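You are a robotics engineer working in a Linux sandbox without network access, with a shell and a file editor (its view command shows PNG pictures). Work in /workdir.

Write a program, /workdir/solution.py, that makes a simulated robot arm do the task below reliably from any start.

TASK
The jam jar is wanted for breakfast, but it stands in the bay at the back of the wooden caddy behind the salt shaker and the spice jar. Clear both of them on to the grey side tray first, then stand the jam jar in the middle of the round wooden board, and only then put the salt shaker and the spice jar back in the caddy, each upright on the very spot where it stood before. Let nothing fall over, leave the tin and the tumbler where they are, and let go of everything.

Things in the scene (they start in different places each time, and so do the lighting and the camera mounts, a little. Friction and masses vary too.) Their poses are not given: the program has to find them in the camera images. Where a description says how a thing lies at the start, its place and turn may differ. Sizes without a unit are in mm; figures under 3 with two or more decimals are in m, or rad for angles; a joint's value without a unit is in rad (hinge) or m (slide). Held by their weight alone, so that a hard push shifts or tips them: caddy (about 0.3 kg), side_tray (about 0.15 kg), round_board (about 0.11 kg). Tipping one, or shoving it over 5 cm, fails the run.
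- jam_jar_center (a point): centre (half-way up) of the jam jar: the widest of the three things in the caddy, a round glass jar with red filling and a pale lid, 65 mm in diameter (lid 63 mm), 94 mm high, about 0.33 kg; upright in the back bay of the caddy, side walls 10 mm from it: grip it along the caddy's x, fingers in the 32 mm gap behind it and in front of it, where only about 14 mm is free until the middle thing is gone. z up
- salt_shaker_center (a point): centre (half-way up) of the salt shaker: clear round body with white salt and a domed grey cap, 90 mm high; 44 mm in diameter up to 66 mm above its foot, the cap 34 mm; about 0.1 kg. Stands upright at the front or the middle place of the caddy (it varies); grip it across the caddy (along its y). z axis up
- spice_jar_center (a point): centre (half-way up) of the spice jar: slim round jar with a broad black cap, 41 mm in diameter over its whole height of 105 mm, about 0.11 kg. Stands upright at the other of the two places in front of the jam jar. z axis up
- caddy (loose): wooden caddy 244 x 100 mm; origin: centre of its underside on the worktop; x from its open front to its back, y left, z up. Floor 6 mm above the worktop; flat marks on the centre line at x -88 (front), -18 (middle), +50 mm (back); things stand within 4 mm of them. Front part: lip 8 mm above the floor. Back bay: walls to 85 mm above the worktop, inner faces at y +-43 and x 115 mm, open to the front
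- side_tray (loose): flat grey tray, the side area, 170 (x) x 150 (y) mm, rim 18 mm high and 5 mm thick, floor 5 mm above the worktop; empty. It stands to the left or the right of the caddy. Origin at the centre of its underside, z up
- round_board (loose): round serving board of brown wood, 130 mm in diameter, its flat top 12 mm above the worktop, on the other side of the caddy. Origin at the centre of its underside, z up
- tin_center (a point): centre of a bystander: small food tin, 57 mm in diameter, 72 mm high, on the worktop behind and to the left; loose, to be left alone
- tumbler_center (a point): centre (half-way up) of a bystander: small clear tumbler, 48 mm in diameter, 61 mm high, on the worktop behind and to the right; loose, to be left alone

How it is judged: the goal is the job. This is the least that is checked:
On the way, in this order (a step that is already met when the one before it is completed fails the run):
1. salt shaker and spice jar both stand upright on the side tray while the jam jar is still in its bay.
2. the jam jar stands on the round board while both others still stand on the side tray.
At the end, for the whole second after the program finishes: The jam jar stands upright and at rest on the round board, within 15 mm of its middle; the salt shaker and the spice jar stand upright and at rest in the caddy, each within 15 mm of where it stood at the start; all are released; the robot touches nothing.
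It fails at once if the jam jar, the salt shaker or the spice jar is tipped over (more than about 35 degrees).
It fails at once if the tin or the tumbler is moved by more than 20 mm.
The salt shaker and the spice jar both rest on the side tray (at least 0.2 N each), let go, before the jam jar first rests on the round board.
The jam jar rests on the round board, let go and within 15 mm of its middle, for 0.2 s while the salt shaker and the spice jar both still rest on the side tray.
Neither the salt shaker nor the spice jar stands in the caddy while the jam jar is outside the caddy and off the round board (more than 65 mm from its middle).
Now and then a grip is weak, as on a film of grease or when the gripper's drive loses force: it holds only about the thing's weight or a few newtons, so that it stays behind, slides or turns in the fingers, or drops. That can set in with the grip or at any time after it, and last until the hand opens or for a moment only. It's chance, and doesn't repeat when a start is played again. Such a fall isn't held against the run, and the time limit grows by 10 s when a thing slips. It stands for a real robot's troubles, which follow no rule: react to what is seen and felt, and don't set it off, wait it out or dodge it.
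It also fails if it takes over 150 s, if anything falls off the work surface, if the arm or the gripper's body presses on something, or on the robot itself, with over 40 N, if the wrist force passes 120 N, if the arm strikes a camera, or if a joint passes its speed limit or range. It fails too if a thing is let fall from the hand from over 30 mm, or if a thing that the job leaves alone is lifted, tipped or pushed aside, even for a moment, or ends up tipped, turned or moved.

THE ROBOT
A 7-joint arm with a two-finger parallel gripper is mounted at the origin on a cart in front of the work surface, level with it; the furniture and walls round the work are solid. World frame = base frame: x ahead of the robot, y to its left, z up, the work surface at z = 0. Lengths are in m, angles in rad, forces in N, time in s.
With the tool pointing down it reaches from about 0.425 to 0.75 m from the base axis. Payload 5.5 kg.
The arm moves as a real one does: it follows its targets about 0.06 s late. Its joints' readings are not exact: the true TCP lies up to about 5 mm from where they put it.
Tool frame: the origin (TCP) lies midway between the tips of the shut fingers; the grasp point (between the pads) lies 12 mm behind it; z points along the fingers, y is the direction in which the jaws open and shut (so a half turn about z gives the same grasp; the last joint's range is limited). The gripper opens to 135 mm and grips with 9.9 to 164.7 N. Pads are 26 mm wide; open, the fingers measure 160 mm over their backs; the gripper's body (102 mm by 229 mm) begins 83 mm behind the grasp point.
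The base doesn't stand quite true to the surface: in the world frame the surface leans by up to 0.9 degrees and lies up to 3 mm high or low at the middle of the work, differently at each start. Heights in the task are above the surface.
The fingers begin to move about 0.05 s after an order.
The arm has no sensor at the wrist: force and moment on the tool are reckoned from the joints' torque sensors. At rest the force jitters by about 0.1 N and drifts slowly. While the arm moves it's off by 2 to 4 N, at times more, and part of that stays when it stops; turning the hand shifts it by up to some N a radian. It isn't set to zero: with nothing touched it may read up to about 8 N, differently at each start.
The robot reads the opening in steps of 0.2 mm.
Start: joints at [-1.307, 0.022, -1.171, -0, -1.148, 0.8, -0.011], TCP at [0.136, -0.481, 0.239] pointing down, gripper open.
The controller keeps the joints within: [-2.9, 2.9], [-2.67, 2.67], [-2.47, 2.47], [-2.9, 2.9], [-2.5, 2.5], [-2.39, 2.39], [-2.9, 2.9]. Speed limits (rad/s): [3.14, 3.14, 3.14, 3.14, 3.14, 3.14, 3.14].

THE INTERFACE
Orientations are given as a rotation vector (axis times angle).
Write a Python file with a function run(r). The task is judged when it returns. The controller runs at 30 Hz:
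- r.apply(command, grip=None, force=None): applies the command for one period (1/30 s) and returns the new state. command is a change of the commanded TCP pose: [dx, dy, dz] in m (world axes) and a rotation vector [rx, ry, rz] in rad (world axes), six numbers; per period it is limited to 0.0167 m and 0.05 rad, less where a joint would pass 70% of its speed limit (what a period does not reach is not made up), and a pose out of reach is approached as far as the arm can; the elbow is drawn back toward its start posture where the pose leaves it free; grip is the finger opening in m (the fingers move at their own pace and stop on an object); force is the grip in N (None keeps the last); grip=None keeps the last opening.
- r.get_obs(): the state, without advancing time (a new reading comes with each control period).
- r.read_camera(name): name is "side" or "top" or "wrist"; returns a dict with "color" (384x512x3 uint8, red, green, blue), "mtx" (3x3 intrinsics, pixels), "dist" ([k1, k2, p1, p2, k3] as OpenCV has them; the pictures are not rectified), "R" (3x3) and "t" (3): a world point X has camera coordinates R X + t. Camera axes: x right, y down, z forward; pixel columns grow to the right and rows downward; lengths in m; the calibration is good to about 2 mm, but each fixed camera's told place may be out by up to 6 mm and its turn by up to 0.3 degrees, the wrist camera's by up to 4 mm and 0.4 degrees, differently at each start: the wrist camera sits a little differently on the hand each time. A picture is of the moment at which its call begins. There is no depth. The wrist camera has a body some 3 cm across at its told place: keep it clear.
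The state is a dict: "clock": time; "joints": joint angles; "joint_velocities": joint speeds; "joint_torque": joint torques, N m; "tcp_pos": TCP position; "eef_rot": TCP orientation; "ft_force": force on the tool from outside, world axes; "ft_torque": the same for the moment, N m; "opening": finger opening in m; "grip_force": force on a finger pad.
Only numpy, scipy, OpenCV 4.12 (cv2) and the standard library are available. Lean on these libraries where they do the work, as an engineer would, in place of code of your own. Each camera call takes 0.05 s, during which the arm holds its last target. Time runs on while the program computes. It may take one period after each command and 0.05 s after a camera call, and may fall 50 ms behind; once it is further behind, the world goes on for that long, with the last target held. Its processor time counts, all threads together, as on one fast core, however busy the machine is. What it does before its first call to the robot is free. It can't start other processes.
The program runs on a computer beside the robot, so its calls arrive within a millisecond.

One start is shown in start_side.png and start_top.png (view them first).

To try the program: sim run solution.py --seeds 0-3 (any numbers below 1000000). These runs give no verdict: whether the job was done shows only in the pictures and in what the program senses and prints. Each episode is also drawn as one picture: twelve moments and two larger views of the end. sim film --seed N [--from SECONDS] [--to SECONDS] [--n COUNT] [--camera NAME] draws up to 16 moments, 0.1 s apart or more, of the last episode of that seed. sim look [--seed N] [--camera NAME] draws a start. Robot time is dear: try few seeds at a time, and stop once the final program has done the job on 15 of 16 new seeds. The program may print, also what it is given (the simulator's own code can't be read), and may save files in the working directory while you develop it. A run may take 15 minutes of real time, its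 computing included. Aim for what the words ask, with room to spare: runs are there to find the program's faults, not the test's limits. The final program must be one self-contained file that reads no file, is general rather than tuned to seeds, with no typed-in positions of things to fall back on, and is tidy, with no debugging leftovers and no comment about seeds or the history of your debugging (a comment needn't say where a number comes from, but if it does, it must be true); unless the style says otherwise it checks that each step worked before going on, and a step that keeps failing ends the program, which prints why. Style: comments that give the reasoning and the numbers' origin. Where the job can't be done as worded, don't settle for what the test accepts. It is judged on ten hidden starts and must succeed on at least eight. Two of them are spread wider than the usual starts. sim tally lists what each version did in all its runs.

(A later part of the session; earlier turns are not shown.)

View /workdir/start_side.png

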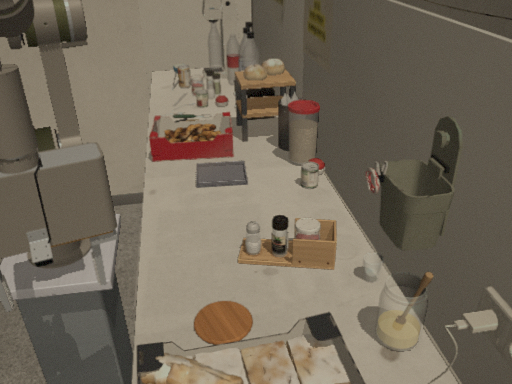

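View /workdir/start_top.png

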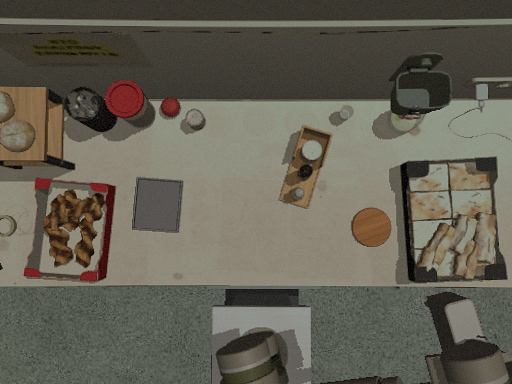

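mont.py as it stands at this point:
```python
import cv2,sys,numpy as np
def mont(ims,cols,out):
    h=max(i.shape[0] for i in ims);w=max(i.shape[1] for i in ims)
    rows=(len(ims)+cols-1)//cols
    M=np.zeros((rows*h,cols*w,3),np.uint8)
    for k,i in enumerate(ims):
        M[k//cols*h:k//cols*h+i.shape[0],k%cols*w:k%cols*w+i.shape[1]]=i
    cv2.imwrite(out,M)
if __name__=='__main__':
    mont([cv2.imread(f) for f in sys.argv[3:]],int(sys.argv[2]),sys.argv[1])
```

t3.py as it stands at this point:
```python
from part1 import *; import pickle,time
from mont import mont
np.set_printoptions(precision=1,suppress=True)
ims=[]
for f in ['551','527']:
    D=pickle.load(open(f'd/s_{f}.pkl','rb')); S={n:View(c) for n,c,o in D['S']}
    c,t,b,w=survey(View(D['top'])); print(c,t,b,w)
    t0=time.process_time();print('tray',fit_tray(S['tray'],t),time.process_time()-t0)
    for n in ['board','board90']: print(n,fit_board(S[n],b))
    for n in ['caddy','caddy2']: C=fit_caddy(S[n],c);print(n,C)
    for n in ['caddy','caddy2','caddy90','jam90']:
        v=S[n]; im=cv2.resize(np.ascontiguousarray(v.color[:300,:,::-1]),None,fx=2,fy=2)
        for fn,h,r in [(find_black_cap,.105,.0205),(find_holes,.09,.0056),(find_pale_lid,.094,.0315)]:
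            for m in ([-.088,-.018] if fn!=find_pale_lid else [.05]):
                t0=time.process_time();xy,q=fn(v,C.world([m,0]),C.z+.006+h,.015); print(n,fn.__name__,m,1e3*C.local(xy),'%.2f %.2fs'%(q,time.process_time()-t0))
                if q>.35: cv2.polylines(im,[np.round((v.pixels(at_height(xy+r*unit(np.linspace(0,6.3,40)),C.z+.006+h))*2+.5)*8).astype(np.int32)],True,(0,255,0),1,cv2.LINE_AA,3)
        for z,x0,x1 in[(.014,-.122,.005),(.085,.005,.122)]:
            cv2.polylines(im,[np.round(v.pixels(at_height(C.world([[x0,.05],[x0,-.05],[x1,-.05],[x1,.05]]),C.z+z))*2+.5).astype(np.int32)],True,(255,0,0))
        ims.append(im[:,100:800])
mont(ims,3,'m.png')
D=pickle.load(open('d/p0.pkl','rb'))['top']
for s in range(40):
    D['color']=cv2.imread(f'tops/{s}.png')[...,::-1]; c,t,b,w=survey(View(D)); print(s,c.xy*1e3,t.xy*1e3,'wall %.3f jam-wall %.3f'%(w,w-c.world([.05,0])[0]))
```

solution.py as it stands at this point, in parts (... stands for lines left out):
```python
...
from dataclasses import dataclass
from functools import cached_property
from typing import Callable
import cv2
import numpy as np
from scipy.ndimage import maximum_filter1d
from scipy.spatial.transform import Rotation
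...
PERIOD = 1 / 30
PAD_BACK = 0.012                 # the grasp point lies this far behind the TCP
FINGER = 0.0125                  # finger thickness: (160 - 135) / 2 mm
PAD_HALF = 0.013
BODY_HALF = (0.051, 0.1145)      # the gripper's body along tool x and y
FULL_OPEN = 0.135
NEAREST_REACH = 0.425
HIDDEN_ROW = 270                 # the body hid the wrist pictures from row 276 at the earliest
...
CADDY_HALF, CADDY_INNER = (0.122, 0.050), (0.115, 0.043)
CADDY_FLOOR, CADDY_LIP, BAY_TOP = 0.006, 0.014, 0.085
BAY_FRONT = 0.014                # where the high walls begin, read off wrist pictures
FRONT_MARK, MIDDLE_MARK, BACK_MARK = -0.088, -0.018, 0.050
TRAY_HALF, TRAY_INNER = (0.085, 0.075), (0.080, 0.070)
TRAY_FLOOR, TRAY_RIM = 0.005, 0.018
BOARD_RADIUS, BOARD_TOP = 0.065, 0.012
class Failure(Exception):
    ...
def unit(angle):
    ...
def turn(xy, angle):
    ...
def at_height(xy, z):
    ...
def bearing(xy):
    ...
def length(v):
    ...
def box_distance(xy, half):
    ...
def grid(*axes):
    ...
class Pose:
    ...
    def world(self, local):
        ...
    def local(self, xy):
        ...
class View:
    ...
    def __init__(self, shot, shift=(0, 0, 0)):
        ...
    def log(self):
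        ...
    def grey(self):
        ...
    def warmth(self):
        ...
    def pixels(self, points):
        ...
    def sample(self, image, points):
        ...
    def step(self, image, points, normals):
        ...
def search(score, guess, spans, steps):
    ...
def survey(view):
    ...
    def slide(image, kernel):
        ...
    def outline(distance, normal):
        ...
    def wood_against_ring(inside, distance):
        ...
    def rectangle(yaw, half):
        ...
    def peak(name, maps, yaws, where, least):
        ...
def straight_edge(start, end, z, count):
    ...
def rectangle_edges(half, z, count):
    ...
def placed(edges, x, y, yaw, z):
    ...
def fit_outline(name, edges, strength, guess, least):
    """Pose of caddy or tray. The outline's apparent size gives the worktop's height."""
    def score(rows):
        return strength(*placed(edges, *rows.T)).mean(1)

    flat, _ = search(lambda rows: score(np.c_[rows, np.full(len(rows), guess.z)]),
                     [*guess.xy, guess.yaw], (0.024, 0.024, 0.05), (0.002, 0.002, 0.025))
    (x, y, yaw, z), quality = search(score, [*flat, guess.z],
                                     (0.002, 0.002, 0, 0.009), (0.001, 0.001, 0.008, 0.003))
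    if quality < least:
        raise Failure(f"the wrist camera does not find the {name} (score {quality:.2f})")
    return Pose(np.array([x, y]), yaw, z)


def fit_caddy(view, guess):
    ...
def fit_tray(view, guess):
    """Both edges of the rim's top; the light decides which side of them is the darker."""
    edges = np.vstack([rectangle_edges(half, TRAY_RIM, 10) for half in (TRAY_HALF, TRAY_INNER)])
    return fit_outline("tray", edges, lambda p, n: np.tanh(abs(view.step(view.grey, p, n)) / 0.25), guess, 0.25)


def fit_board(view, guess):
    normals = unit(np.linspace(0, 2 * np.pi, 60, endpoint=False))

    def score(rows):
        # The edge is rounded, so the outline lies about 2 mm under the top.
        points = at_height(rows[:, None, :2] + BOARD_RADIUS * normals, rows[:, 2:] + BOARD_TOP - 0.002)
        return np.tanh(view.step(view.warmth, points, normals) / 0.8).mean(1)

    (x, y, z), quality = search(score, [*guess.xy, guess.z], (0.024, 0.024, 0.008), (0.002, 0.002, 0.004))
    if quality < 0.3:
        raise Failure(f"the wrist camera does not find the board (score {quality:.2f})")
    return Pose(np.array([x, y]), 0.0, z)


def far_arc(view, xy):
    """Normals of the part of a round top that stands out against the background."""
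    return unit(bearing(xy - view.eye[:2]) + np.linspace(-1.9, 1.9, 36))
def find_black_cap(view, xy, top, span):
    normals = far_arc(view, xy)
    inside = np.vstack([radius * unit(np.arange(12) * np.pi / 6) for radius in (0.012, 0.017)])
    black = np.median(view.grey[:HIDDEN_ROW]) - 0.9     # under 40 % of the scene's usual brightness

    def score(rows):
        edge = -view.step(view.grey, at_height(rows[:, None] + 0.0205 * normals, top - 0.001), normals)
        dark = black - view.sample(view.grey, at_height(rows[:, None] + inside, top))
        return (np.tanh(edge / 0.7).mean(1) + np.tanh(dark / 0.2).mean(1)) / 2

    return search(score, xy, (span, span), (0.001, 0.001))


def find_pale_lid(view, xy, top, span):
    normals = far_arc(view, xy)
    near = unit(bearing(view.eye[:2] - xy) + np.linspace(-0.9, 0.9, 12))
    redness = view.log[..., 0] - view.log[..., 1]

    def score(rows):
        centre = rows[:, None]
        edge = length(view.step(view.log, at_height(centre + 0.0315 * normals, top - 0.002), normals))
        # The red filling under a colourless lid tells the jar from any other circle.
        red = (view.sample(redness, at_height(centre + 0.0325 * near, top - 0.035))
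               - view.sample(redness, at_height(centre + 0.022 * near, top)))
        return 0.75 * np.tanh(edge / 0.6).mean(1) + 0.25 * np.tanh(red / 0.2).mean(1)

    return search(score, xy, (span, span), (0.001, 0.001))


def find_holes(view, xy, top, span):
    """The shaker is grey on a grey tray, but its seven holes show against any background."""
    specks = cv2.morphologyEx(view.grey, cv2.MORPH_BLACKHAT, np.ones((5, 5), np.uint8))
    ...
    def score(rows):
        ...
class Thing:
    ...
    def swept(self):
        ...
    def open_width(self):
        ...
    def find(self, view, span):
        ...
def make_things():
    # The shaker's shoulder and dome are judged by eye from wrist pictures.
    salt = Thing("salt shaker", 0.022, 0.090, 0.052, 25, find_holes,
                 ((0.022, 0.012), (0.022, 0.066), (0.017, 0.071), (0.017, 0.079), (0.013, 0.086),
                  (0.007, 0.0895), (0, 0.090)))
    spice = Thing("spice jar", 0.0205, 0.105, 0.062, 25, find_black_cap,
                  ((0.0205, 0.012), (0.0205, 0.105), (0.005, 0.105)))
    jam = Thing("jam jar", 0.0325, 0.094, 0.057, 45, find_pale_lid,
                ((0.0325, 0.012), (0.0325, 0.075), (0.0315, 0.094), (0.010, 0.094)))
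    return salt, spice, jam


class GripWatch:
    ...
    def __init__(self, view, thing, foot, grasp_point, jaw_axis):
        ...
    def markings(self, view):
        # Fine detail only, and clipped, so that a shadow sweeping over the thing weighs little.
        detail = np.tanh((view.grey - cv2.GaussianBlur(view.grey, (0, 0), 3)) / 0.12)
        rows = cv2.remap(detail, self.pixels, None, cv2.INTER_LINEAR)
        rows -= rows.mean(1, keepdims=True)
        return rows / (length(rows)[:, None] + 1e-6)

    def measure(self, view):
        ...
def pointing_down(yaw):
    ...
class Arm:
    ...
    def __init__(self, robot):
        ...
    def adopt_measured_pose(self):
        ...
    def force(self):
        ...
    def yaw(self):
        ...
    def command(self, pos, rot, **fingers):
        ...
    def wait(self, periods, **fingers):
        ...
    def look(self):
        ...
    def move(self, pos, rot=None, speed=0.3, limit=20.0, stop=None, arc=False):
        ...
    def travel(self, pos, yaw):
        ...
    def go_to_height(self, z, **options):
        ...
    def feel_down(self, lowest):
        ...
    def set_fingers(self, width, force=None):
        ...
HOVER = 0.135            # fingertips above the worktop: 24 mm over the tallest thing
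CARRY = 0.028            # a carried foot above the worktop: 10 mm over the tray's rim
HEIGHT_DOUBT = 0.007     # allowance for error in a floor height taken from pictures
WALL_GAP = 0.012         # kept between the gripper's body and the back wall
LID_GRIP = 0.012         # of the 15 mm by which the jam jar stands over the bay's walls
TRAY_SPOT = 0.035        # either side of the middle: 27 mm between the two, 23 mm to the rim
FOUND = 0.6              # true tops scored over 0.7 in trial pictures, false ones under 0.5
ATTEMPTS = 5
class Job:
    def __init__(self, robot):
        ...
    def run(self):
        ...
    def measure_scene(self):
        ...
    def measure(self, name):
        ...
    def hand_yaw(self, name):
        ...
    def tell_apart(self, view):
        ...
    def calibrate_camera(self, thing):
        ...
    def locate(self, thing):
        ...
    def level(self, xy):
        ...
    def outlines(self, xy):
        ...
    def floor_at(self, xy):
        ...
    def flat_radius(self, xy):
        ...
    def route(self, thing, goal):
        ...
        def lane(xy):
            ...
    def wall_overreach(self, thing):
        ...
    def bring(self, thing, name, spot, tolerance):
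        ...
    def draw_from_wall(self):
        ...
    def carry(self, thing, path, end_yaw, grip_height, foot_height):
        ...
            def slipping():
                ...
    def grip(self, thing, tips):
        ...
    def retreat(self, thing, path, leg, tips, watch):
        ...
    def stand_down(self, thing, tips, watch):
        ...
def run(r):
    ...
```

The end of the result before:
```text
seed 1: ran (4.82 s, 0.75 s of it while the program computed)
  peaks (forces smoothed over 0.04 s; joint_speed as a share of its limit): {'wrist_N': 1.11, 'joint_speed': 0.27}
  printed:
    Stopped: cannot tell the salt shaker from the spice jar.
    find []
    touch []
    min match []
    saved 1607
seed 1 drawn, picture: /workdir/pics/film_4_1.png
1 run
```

```bash
cd /workdir; python3 - <<'E'
from solution import *; import pickle
D=pickle.load(open('d/r_1607.pkl','rb')); print(D['ev']); c=D['shots'][1][2]
g=survey(View(D['shots'][0][2]));print(g); print(fit_caddy(View(c),g[0]))
cv2.imwrite('m.png',cv2.resize(c['color'][...,::-1],None,fx=2.5,fy=2.5))
E
```

View /workdir/m.png

```text
[('find', 3.3917, 'salt shaker', 0.25309818983078003, array([0.0122, 0.0104]), 1), ('find', 3.3917, 'spice jar', -0.3985900282859802, array([-0.0125 , -0.00975]), 1), ('find', 3.3917, 'spice jar', 0.2222374826669693, array([ 0.0015 , -0.00175]), 1), ('find', 3.3917, 'salt shaker', 0.868015706539154, array([ 0.0009, -0.0007]), 1)]
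(Pose(xy=array([ 0.537, -0.051]), yaw=np.float64(0.15707963267948966), z=0.0), Pose(xy=array([ 0.444, -0.252]), yaw=np.float64(-0.05235987755982989), z=0.0), Pose(xy=array([0.468, 0.195]), yaw=0.0, z=0.0), np.float64(0.8250000000000004))
Pose(xy=array([ 0.541   , -0.058625]), yaw=np.float64(0.18945463267948964), z=np.float64(-0.003))
```

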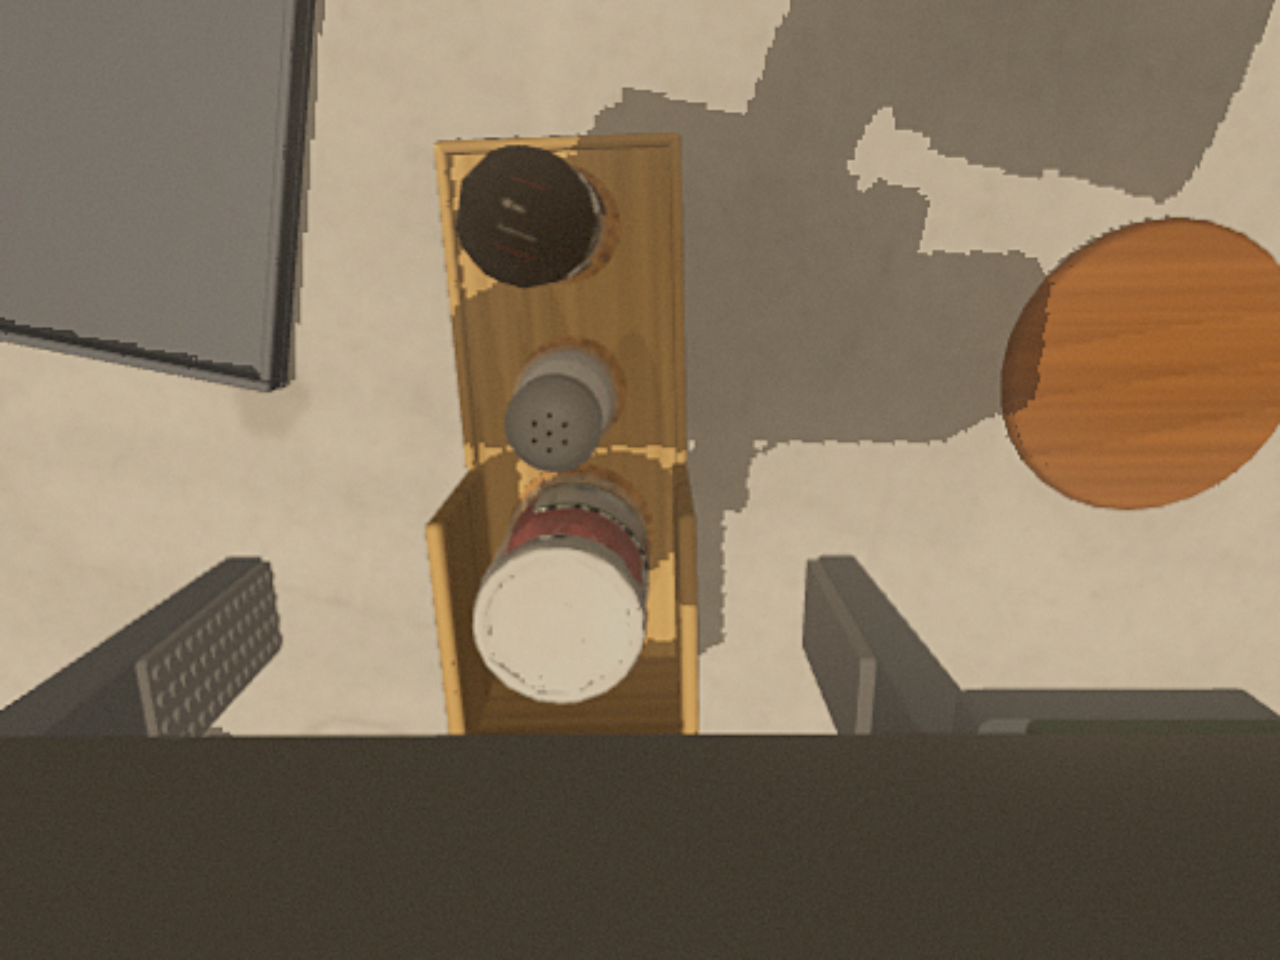

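```bash
cd /workdir; python3 - <<'E'
s=open('solution.py').read()
a=s.index("    black = np.median"); b=s.index("    return search(score, xy, (span, span), (0.001, 0.001))")
s=s[:a]+'''
    def score(rows):
        centre = rows[:, None]
        edge = -view.step(view.grey, at_height(centre + 0.0205 * normals, top - 0.001), normals)
        around = view.sample(view.grey, at_height(centre + 0.025 * normals, top)).mean(1, keepdims=True)
        dark = around - view.sample(view.grey, at_height(centre + inside, top))
        return 0.7 * np.tanh(edge / 0.4).mean(1) + 0.3 * np.tanh(dark / 0.3).mean(1)

'''+s[b:]
open('solution.py','w').write(s)
E
cat solution.py rec.py > dev.py; sim run dev.py --seeds 1
```

```text
seed 1: stopped at 50.94 s: the program stopped with an error, or used up its computing time (50.94 s, 0.68 s of it while the program computed)
  peaks (forces smoothed over 0.04 s; joint_speed as a share of its limit): {'wrist_N': 10.75, 'joint_speed': 0.53}
  printed:
    Traceback (most recent call last):
      File "/workdir/dev.py", line 895, in run
        pickle.dump(dict(log=np.array(R.log),shots=R.shots,ev=R.ev),open('d/r_%d.pkl'%k,'wb')); print('saved',k)
        ~~~~~~~~~~~^^^^^^^^^^^^^^^^^^^^^^^^^^^^^^^^^^^^^^^^^^^^^^^^^^^^^^^^^^^^^^^^^^^^^^^^^^^
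    OSError: [Errno 27] File too large
    t 11.4 cam [4.6 2.9 0. ] wall 0.829 ('caddy', array([535.9, -56.7]), 10.9, -3.0) ('tray', array([ 449.4, -258.2]), -2.3, 2.6) ('board', array([472.3, 189.8]), 0.0, -8.5) [('spice jar', array([-84.9,  -2. ])), ('salt shaker', array([-17.1,  -0.8]))]
    21 s: the spice jar stands on the tray, 3.2 mm from its spot
    33 s: the salt shaker stands on the tray, 1.4 mm from its spot
    38 s: the jam jar slipped or met something
    Stopped: the jam jar is not seen standing where it should (score 0.60).
    find [('spi', 1.0), ('spi', 1.0), ('spi', 0.99), ('spi', 1.0), ('spi', 0.99), ('sal', 0.94), ('sal', 0.96), ('jam', 0.87), ('jam', 0.86), ('jam', 0.6), ('jam', 0.59), ('jam', 0.6)]
    touch [-5.8, -3.7, 3.2, 7.9]
    min match [['spi', 0.9], ['sal', 0.73], ['jam', 0.4], ['jam', 0.49]]
seed 1 drawn, picture: /workdir/pics/film_5_1.png
1 run
```

```bash
cd /workdir; ls -la d; wc -l solution.py; sim film --seed 1 --from 35 --to 50 --n 16 --camera wrist; sim film --seed 1 --from 35 --to 50 --n 16 --camera side
```

View /workdir/pics/film_5_1.png

```text
total 78936
drwxr-xr-x 2 agent agent     4096 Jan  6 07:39 .
drwxr-xr-x 5 agent agent     4096 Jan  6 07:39 ..
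-rw-r--r-- 1 agent agent  1770852 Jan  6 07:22 p0.pkl
-rw-r--r-- 1 agent agent 67108864 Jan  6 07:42 r_1607.pkl
-rw-r--r-- 1 agent agent  5973682 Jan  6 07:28 s_527.pkl
-rw-r--r-- 1 agent agent  5962273 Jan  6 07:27 s_551.pkl
848 solution.py
picture: /workdir/pics/part_2_1.png
picture: /workdir/pics/part_3_1.png
```

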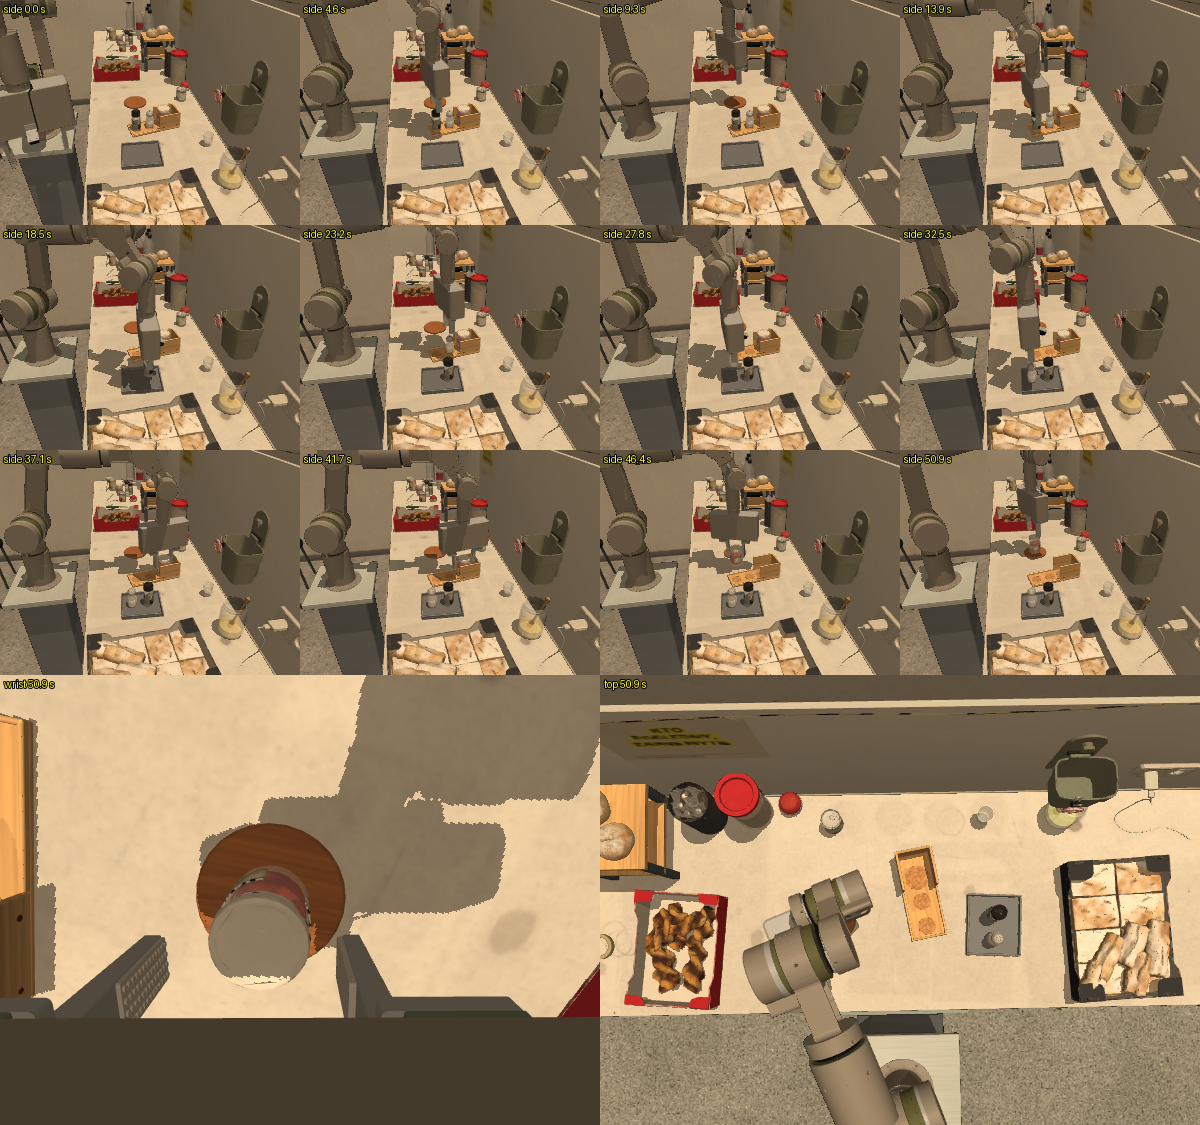

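View /workdir/pics/part_2_1.png

```bash
cd /workdir; grep -n "^def \|^class " solution.py; sim film --seed 1 --from 36.6 --to 39.6 --n 16 --camera wrist
```

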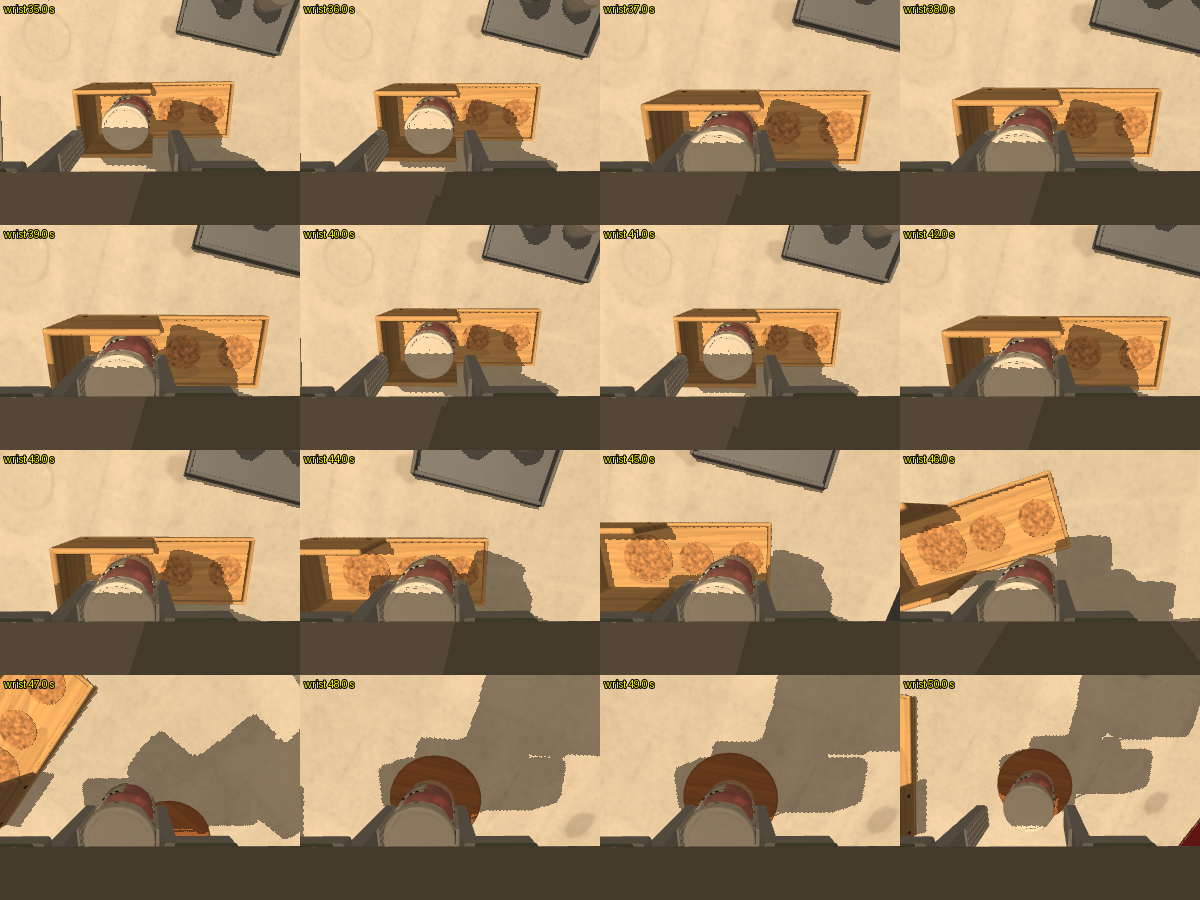

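```text
41:class Failure(Exception):
47:def unit(angle):
51:def turn(xy, angle):
58:def at_height(xy, z):
62:def bearing(xy):
66:def length(v):
70:def box_distance(xy, half):
76:def grid(*axes):
81:class Pose:
96:class View:
142:def search(score, guess, spans, steps):
158:def survey(view):
230:def straight_edge(start, end, z, count):
237:def rectangle_edges(half, z, count):
242:def placed(edges, x, y, yaw, z):
248:def fit_outline(name, edges, strength, guess, least):
262:def fit_caddy(view, guess):
273:def fit_tray(view, guess):
279:def fit_board(view, guess):
293:def far_arc(view, xy):
298:def find_black_cap(view, xy, top, span):
312:def find_pale_lid(view, xy, top, span):
328:def find_holes(view, xy, top, span):
345:class Thing:
371:def make_things():
383:class GripWatch:
425:def pointing_down(yaw):
430:class Arm:
539:class Job:
843:def run(r):
picture: /workdir/pics/part_4_1.png
```

```bash
cd /workdir; rm d/r_1607.pkl; python3 - <<'E'
s=open('rec.py').read()
s=s.replace("        k=int(","""        for i in {e[3] for e in R.ev if e[0]=='meas'}: R.shots[i][2]['color']=R.shots[i][2]['color'][150:300,130:320].copy()
        k=int(""")
open('rec.py','w').write(s)
from solution import *; import pickle
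from mont import mont
ims=[]
for f in ['551','527']:
    D=pickle.load(open(f'd/s_{f}.pkl','rb')); S={n:View(c) for n,c,o in D['S']}
    c,t,b,w=survey(View(D['top'])); C=fit_caddy(S['caddy2'],c)
    for n in ['caddy90','jam90']:
        v=S[n]; xy,q=find_pale_lid(v,C.world([.05,0]),C.z+.1,.015)
        g=grid(np.arange(.11,-.01,-.00025),bearing(v.eye[:2]-xy)+np.linspace(-1.6,1.6,400))
        im=v.sample(np.ascontiguousarray(v.color[...,::-1]),at_height(xy+.032*unit(g[...,1]),C.z+.006+g[...,0]))
        for h in range(0,110,10): cv2.putText(im,str(h),(0,int((110-h)*4)+4),0,.4,(0,255,0))
        ims.append(im)
mont(ims,4,'m.png')
E
```

View /workdir/m.png

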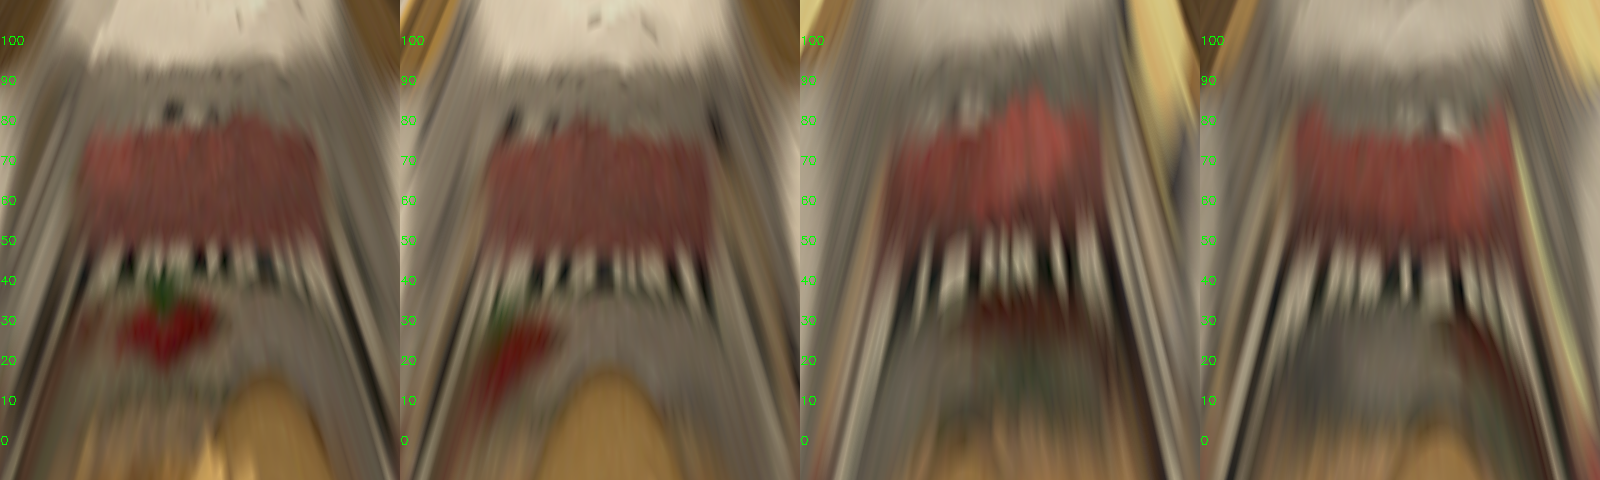

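```bash
cd /workdir; python3 - <<'E'
s=open('solution.py').read()
a=s.index("    near = unit(bearing(view.eye"); b=s.index("    return search(score, xy, (span, span), (0.001, 0.001))",a)
s=s[:a]+'''    near = 0.032 * unit(bearing(view.eye[:2] - xy) + np.linspace(-0.6, 0.6, 12))
    redness = view.log[..., 0] - view.log[..., 1]

    def score(rows):
        centre = rows[:, None]
        edge = length(view.step(view.log, at_height(centre + 0.0315 * normals, top - 0.002), normals))
        # The lid is faint against the worktop, so the filling counts too: wrist pictures show
        # it from 16 to 44 mm under the top, between the lid and a colourless label.
        lid, high, low, label = (view.sample(redness, at_height(centre + near, top - depth))
                                 for depth in (0.006, 0.024, 0.037, 0.052))
        band = (np.tanh((high - lid) / 0.15) + np.tanh((low - label) / 0.15)) / 2
        return 0.6 * np.tanh(edge / 0.3).mean(1) + 0.4 * band.mean(1)

'''+s[b:]
s=s.replace('''    return fit_outline("tray", edges, lambda p, n: np.tanh(abs(view.step(view.grey, p, n)) / 0.25), guess, 0.25)
''','''    tray = fit_outline("tray", edges, lambda p, n: np.tanh(abs(view.step(view.grey, p, n)) / 0.25), guess, 0.25)
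    tray.z -= 0.004      # it looks this much nearer than it is found to be by touch
    return tray
''')
s=s.replace('''        # The edge is rounded, so the outline lies about 2 mm under the top.
        points = at_height(rows[:, None, :2] + BOARD_RADIUS * normals, rows[:, 2:] + BOARD_TOP - 0.002)
''','''        # Its outline shows 1.5 mm small: with that, the height agrees with the one found by touch.
        points = at_height(rows[:, None, :2] + (BOARD_RADIUS - 0.0015) * normals, rows[:, 2:] + BOARD_TOP - 0.002)
''')
open('solution.py','w').write(s)
E
cat solution.py rec.py > dev.py; sim run dev.py --seeds 1; sim run dev.py --seeds 6
```

```text
seed 1: ran (69.73 s, 0.88 s of it while the program computed)
  peaks (forces smoothed over 0.04 s; joint_speed as a share of its limit): {'wrist_N': 14.66, 'joint_speed': 0.53}
  printed:
    t 11.0 cam [4.7 3.1 0. ] wall 0.827 ('caddy', array([535.8, -56.4]), 10.9, -3.0) ('tray', array([ 449.4, -258. ]), -2.5, -1.4) ('board', array([469.8, 190. ]), 0.0, 0.0) [('spice jar', array([-84.8,  -2. ])), ('salt shaker', array([-17.2,  -0.9]))]
    21 s: the spice jar stands on the tray, 1.5 mm from its spot
    32 s: the salt shaker stands on the tray, 0.3 mm from its spot
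    45 s: the jam jar stands on the board, 1.3 mm from its spot
    57 s: the salt shaker stands on the caddy, 0.4 mm from its spot
    66 s: the spice jar stands on the caddy, 1.2 mm from its spot
    Done.
    find [('spi', 1.0), ('spi', 0.99), ('spi', 1.0), ('spi', 0.99), ('sal', 0.96), ('sal', 0.95), ('jam', 0.88), ('jam', 0.72), ('sal', 0.95), ('sal', 0.92), ('spi', 0.99), ('spi', 1.0), ('sal', 0.96), ('jam', 0.71)]
    touch [-1.8, 0.3, -0.7, 0.2, 2.5]
    min match [['spi', 0.89], ['sal', 0.76], ['jam', 0.52], ['sal', 0.65], ['spi', 0.91]]
    saved 1607
seed 1 drawn, picture: /workdir/pics/film_6_1.png
1 run
seed 6: ran (84.45 s, 0.88 s of it while the program computed)
  peaks (forces smoothed over 0.04 s; joint_speed as a share of its limit): {'wrist_N': 13.47, 'joint_speed': 0.52}
  printed:
    t 12.1 cam [ 3.8 -0.6  0. ] wall 0.829 ('caddy', array([659.3,  81.1]), -13.3, -1.1) ('tray', array([614.4, 298.5]), -4.9, -1.0) ('board', array([ 561. , -195.2]), 0.0, 2.5) [('salt shaker', array([-85.3,   2.1])), ('spice jar', array([-16.7,  -2.3]))]
    22 s: the salt shaker stands on the tray, 0.3 mm from its spot
    33 s: the spice jar stands on the tray, 1.6 mm from its spot
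    46 s: the jam jar slipped or met something
    59 s: the jam jar stands on the board, 0.2 mm from its spot
    71 s: the spice jar stands on the caddy, 0.4 mm from its spot
    81 s: the salt shaker stands on the caddy, 0.5 mm from its spot
    Done.
    find [('sal', 0.96), ('sal', 0.97), ('sal', 0.97), ('sal', 0.96), ('spi', 0.98), ('spi', 1.0), ('jam', 0.95), ('jam', 0.92), ('jam', 0.94), ('jam', 0.93), ('jam', 0.82), ('spi', 1.0), ('spi', 1.0), ('sal', 0.98), ('sal', 0.96), ('spi', 1.0), ('jam', 0.82)]
    touch [-0.7, 1.3, 4.1, 2.5, None, -1.6, -0.9, 1.4]
    min match [['sal', 0.64], ['spi', 0.82], ['jam', 0.91], ['jam', 0.59], ['jam', 0.72], ['spi', 0.82], ['sal', 0.75]]
    saved 1307
seed 6 drawn, picture: /workdir/pics/film_7_6.png
1 run
```

```bash
cd /workdir; cat > an.py <<'E'
import pickle,sys,numpy as np,cv2
from mont import mont
np.set_printoptions(precision=3,suppress=True,linewidth=200)
D=pickle.load(open(f'd/r_{sys.argv[1]}.pkl','rb')); a,b=map(float,sys.argv[2:4]); ims=[]
for e in D['ev']:
    if a<=e[1]<=b and e[0] in('meas','watch'):
        im=D['shots'][e[-1]][2]['color']; im=im if im.shape[0]<200 else im[150:300,130:320]
        im=cv2.resize(np.ascontiguousarray(im[...,::-1]),None,fx=1.7,fy=1.7,interpolation=cv2.INTER_CUBIC)
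        cv2.putText(im,'%.2f '%e[1]+('ref' if e[0]=='watch' else '%.0fmm %.0fdeg %.2f'%(e[2][0]*1e3,np.degrees(e[2][1]),e[2][2])),(3,15),0,.55,(0,255,0),2); ims.append(im)
if len(ims)>30: ims=ims[:1]+ims[-29:]
if ims: mont(ims,6,'m.png')
L=D['log']; print(L[(L[:,0]>a)&(L[:,0]<b)][::int(sys.argv[4]) if len(sys.argv)>4 else 3,:9]*[1,1e3,1e3,1e3,1,1,1,1e3,1])
E
python3 an.py 1307 44.5 48.5 2
```

View /workdir/m.png

View /workdir/pics/film_7_6.png

```text
[[ 44.517 685.574  75.041 110.358  -0.042   2.861   1.262  83.013   0.   ]
 [ 44.583 685.621  75.085 101.691  -0.274   2.02    0.785  83.013   0.   ]
 [ 44.65  685.934  75.054  93.405  -0.507   2.642   0.656  83.013   0.   ]
 [ 44.717 686.262  75.155  85.333   0.282   2.729   2.166  83.013   0.   ]
 [ 44.783 686.364  75.118  76.526   0.812   3.173   1.048  83.013   0.   ]
 [ 44.85  686.022  75.107  67.988   1.049   2.328  -0.609  83.013   0.   ]
 [ 44.917 685.737  75.085  60.699   0.728   1.608   0.448  83.013   0.   ]
 [ 44.983 685.565  75.055  55.151   0.106   2.563   0.883  83.013   0.   ]
 [ 45.05  685.464  75.037  51.729   0.69    2.467   0.232  83.013   0.   ]
 [ 45.117 685.439  75.076  50.562   0.623   2.793   0.727  83.013   0.   ]
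 [ 45.183 685.558  75.025  50.532   1.123   3.361   1.39   82.305   0.   ]
 [ 45.25  685.575  75.064  50.424   1.017   3.807   1.623  73.455   0.   ]
 [ 45.317 685.612  75.064  50.281   1.11    3.296   4.566  63.012  45.131]
 [ 45.383 685.605  75.036  50.308   1.105   3.142   4.854  62.835  44.976]
 [ 45.45  685.656  75.061  50.339   1.115   3.121   4.949  62.835  44.975]
 [ 45.567 685.55   75.087  50.029   1.798   3.035   2.577  62.481   9.789]
 [ 45.683 685.517  75.03   49.98    1.692   3.033   2.149  62.481   9.234]
 [ 45.75  685.585  75.006  50.019   1.631   3.141   2.039  62.481   9.23 ]
 [ 45.867 685.221  75.002  50.444   1.525   2.857   0.383  62.481   9.231]
 [ 45.983 685.343  75.041  51.182   0.398   3.137  -0.634  62.481   9.231]
 [ 46.05  685.591  75.012  51.576  -0.126   3.27    0.194  62.481   9.231]
 [ 46.117 685.667  75.07   51.808  -0.119   3.34    0.383  62.481   9.231]
 [ 46.183 685.664  75.067  51.774  -0.461   3.558   0.449  62.481   9.231]
 [ 46.25  685.65   75.083  51.772  -0.311   3.515   0.485  62.481   9.23 ]
 [ 46.317 685.663  75.047  51.771  -0.322   3.478   0.394  62.481   9.23 ]
 [ 46.383 685.734  75.082  51.611  -1.256   2.936   1.404  62.481   9.24 ]
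 [ 46.45  686.464  75.195  50.975  -0.325   2.168   1.099  62.481   9.228]
 [ 46.517 687.238  75.194  50.505  -1.249   3.309   0.715  62.481   9.23 ]
 [ 46.583 687.594  75.279  49.811   0.066   3.313   1.882  62.481   9.227]
 [ 46.65  687.433  75.239  48.469   0.149   1.903   1.318  62.481   9.23 ]
 [ 46.717 687.001  75.218  47.032   0.437   2.786   1.656  62.481   9.229]
 [ 46.783 686.402  75.123  45.692   0.752   1.231   2.254  62.481   9.23 ]
 [ 46.85  685.924  75.073  44.463  -0.329   2.399   1.724  62.481   9.229]
 [ 46.917 685.634  75.056  43.547   0.879   2.176   0.075  63.189   0.411]
 [ 46.983 685.328  75.045  43.184   0.421   1.707  -0.002  72.039   0.   ]
 [ 47.05  685.286  75.079  43.127   0.298   1.411  -0.039  80.181   0.   ]
 [ 47.117 685.247  75.006  43.092   0.44    1.462  -0.12   82.305   0.   ]
 [ 47.183 685.242  75.061  43.091   0.444   1.413  -0.089  82.836   0.   ]
 [ 47.25  685.287  75.024  43.106   0.387   1.424  -0.227  83.013   0.   ]
 [ 47.317 685.259  75.011  43.1     0.373   1.329  -0.221  83.013   0.   ]
 [ 47.383 685.187  75.048  43.168  -0.66    1.456  -2.053  83.013   0.   ]
 [ 47.45  685.481  75.05   46.867   1.396   2.37   -1.503  83.013   0.   ]
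 [ 47.517 684.074  74.917  54.922  -0.245   2.564  -1.567  83.013   0.   ]
 [ 47.583 683.622  74.875  67.395   0.271   2.145  -1.268  83.013   0.   ]
 [ 47.65  684.587  74.936  82.036   0.758   1.978   0.76   83.013   0.   ]
 [ 47.717 685.337  75.013  95.763  -0.122   3.605   0.422  83.013   0.   ]
 [ 47.783 685.547  75.042 108.064   1.125   2.294   0.365  83.013   0.   ]
 [ 47.85  685.572  75.081 118.665   0.197   3.136   0.382  83.013   0.   ]
 [ 47.917 685.517  75.071 127.075   0.235   0.949   2.868  83.013   0.   ]
 [ 47.983 685.654  75.061 131.856   1.025   3.975   1.046  83.013   0.   ]
 [ 48.05  685.575  75.039 132.954   0.205   3.252  -0.21   87.438   0.   ]
 [ 48.117 685.46   75.061 133.203  -0.086   3.164  -0.026  91.686   0.   ]
 [ 48.183 685.345  75.04  133.479  -0.175   3.488   0.268  92.748   0.   ]
 [ 48.25  685.241  75.023 133.807   0.042   3.523   0.379  92.925   0.   ]
 [ 48.367 685.132  75.005 134.21   -0.168   4.475   0.431  92.217   0.   ]
 [ 48.433 684.89   75.029 134.19   -0.148   4.037   0.415  85.845   0.   ]]
```

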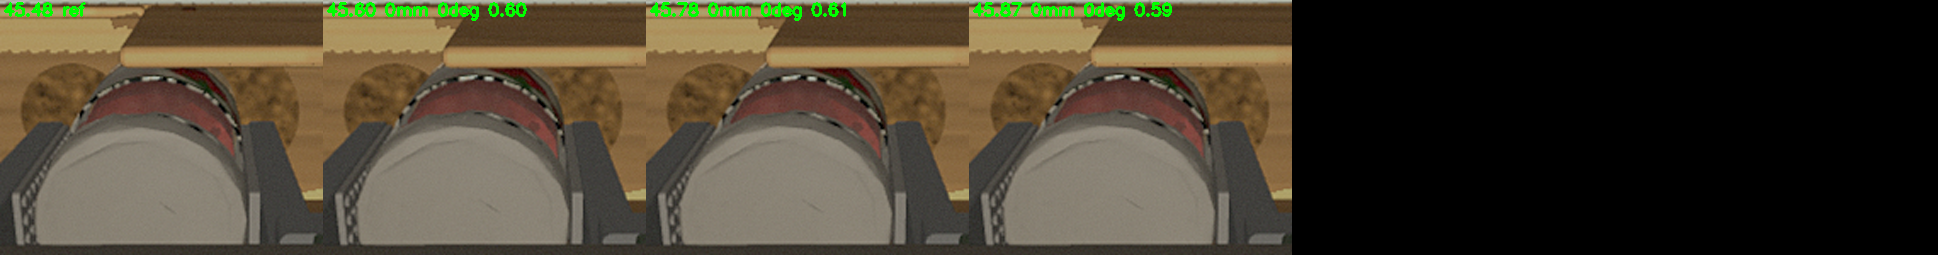

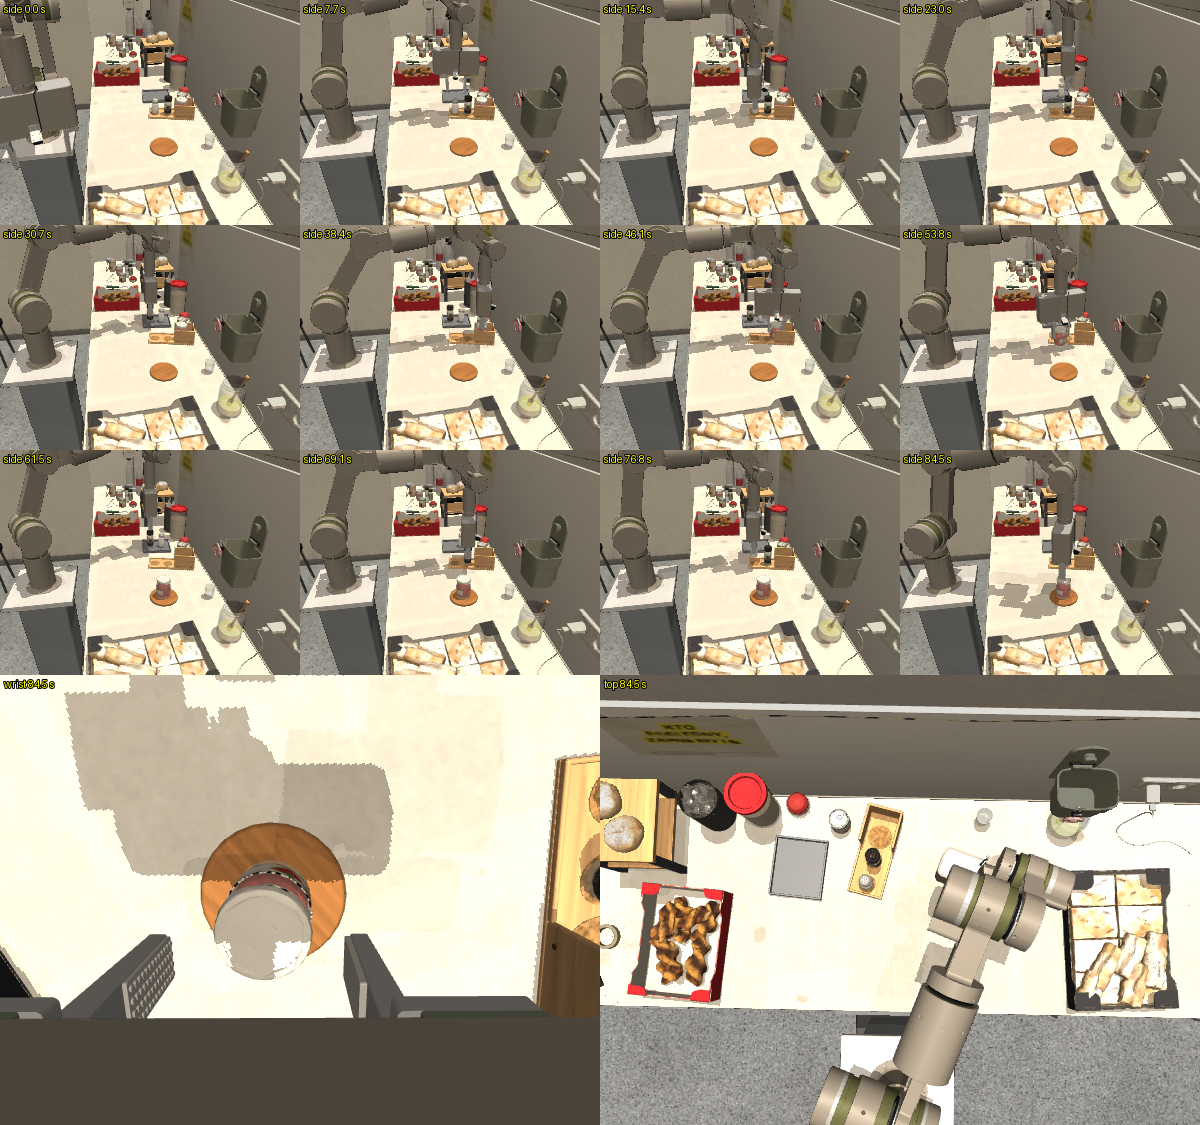

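```bash
cd /workdir; python3 - <<'E'
s=open('solution.py').read()
s=s.replace("((0.0325, 0.012), (0.0325, 0.075)","((0.0325, 0.025), (0.0325, 0.075)")
s=s.replace("detail = np.tanh((view.grey - cv2.GaussianBlur(view.grey, (0, 0), 3)) / 0.12)",
"fine, coarse = (cv2.GaussianBlur(view.grey, (0, 0), sigma) for sigma in (0.8, 3))\n        detail = np.tanh((fine - coarse) / 0.1)")
open('solution.py','w').write(s)
E
cat > inj.py <<'E'

# ---------------- fault injection: slack fingers with normal-looking readings
_apply=Rec.apply
def apply(s,c,grip=None,force=None):
    if not hasattr(s,'n'): s.n=-1; s.hold=False; s.slack=None
    if grip is not None:
        s.slack=None; s.hold=grip==0
        if s.hold and force is not None and getattr(s,'last',1)!=0: s.n+=1; s.p0=s.o['tcp_pos'].copy(); s.fired=False
        s.last=grip
    if s.hold and not s.fired and s.n<len(PLAN) and PLAN[s.n] is not None and s.o['grip_force']>20 and grip is None:
        d=s.o['tcp_pos']-s.p0
        if (PLAN[s.n]==0 and c[2]>0) or (PLAN[s.n]>0 and np.hypot(*d[:2])>PLAN[s.n]):
            s.fired=True; s.slack=(s.o['opening'],s.o['grip_force']); grip=s.o['opening']+0.002; print('  inject %.2f'%s.o['clock'],PLAN[s.n])
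    o=_apply(s,c,grip,force)
    if s.slack: o=dict(o); o['opening'],o['grip_force']=s.slack
    return o
Rec.apply=apply
E
(cat solution.py rec.py inj.py; echo "PLAN=[0,0.04,0.12,None,0,0.012,0.08,None,0.03,0.13,None]") > dev.py; sim run dev.py --seeds 20
```

```text
seed 20: ran (30.57 s, 0.8 s of it while the program computed)
  peaks (forces smoothed over 0.04 s; joint_speed as a share of its limit): {'wrist_N': 2.29, 'joint_speed': 0.54}
  printed:
    t 11.5 cam [2.5 0.1 0. ] wall 0.832 ('caddy', array([599.4, -61.9]), -24.7, -0.4) ('tray', array([538.9, 216.1]), 16.1, -2.1) ('board', array([ 440.3, -304.5]), 0.0, 4.0) [('salt shaker', array([-90.4,  -0.2])), ('spice jar', array([-19.4,   0.6]))]
    15 s: the fingers closed to 38 mm on the salt shaker
    18 s: the fingers closed to 38 mm on the salt shaker
    21 s: the fingers closed to 38 mm on the salt shaker
    25 s: the fingers closed to 38 mm on the salt shaker
    28 s: the fingers closed to 38 mm on the salt shaker
    Stopped: the salt shaker is still not on the tray after 5 tries.
    find [('sal', 0.87), ('sal', 0.94), ('sal', 0.88), ('sal', 0.88), ('sal', 0.9), ('sal', 0.89), ('sal', 0.88), ('sal', 0.88)]
    touch []
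    min match []
    saved 297
seed 20 drawn, picture: /workdir/pics/film_8_20.png
1 run
```

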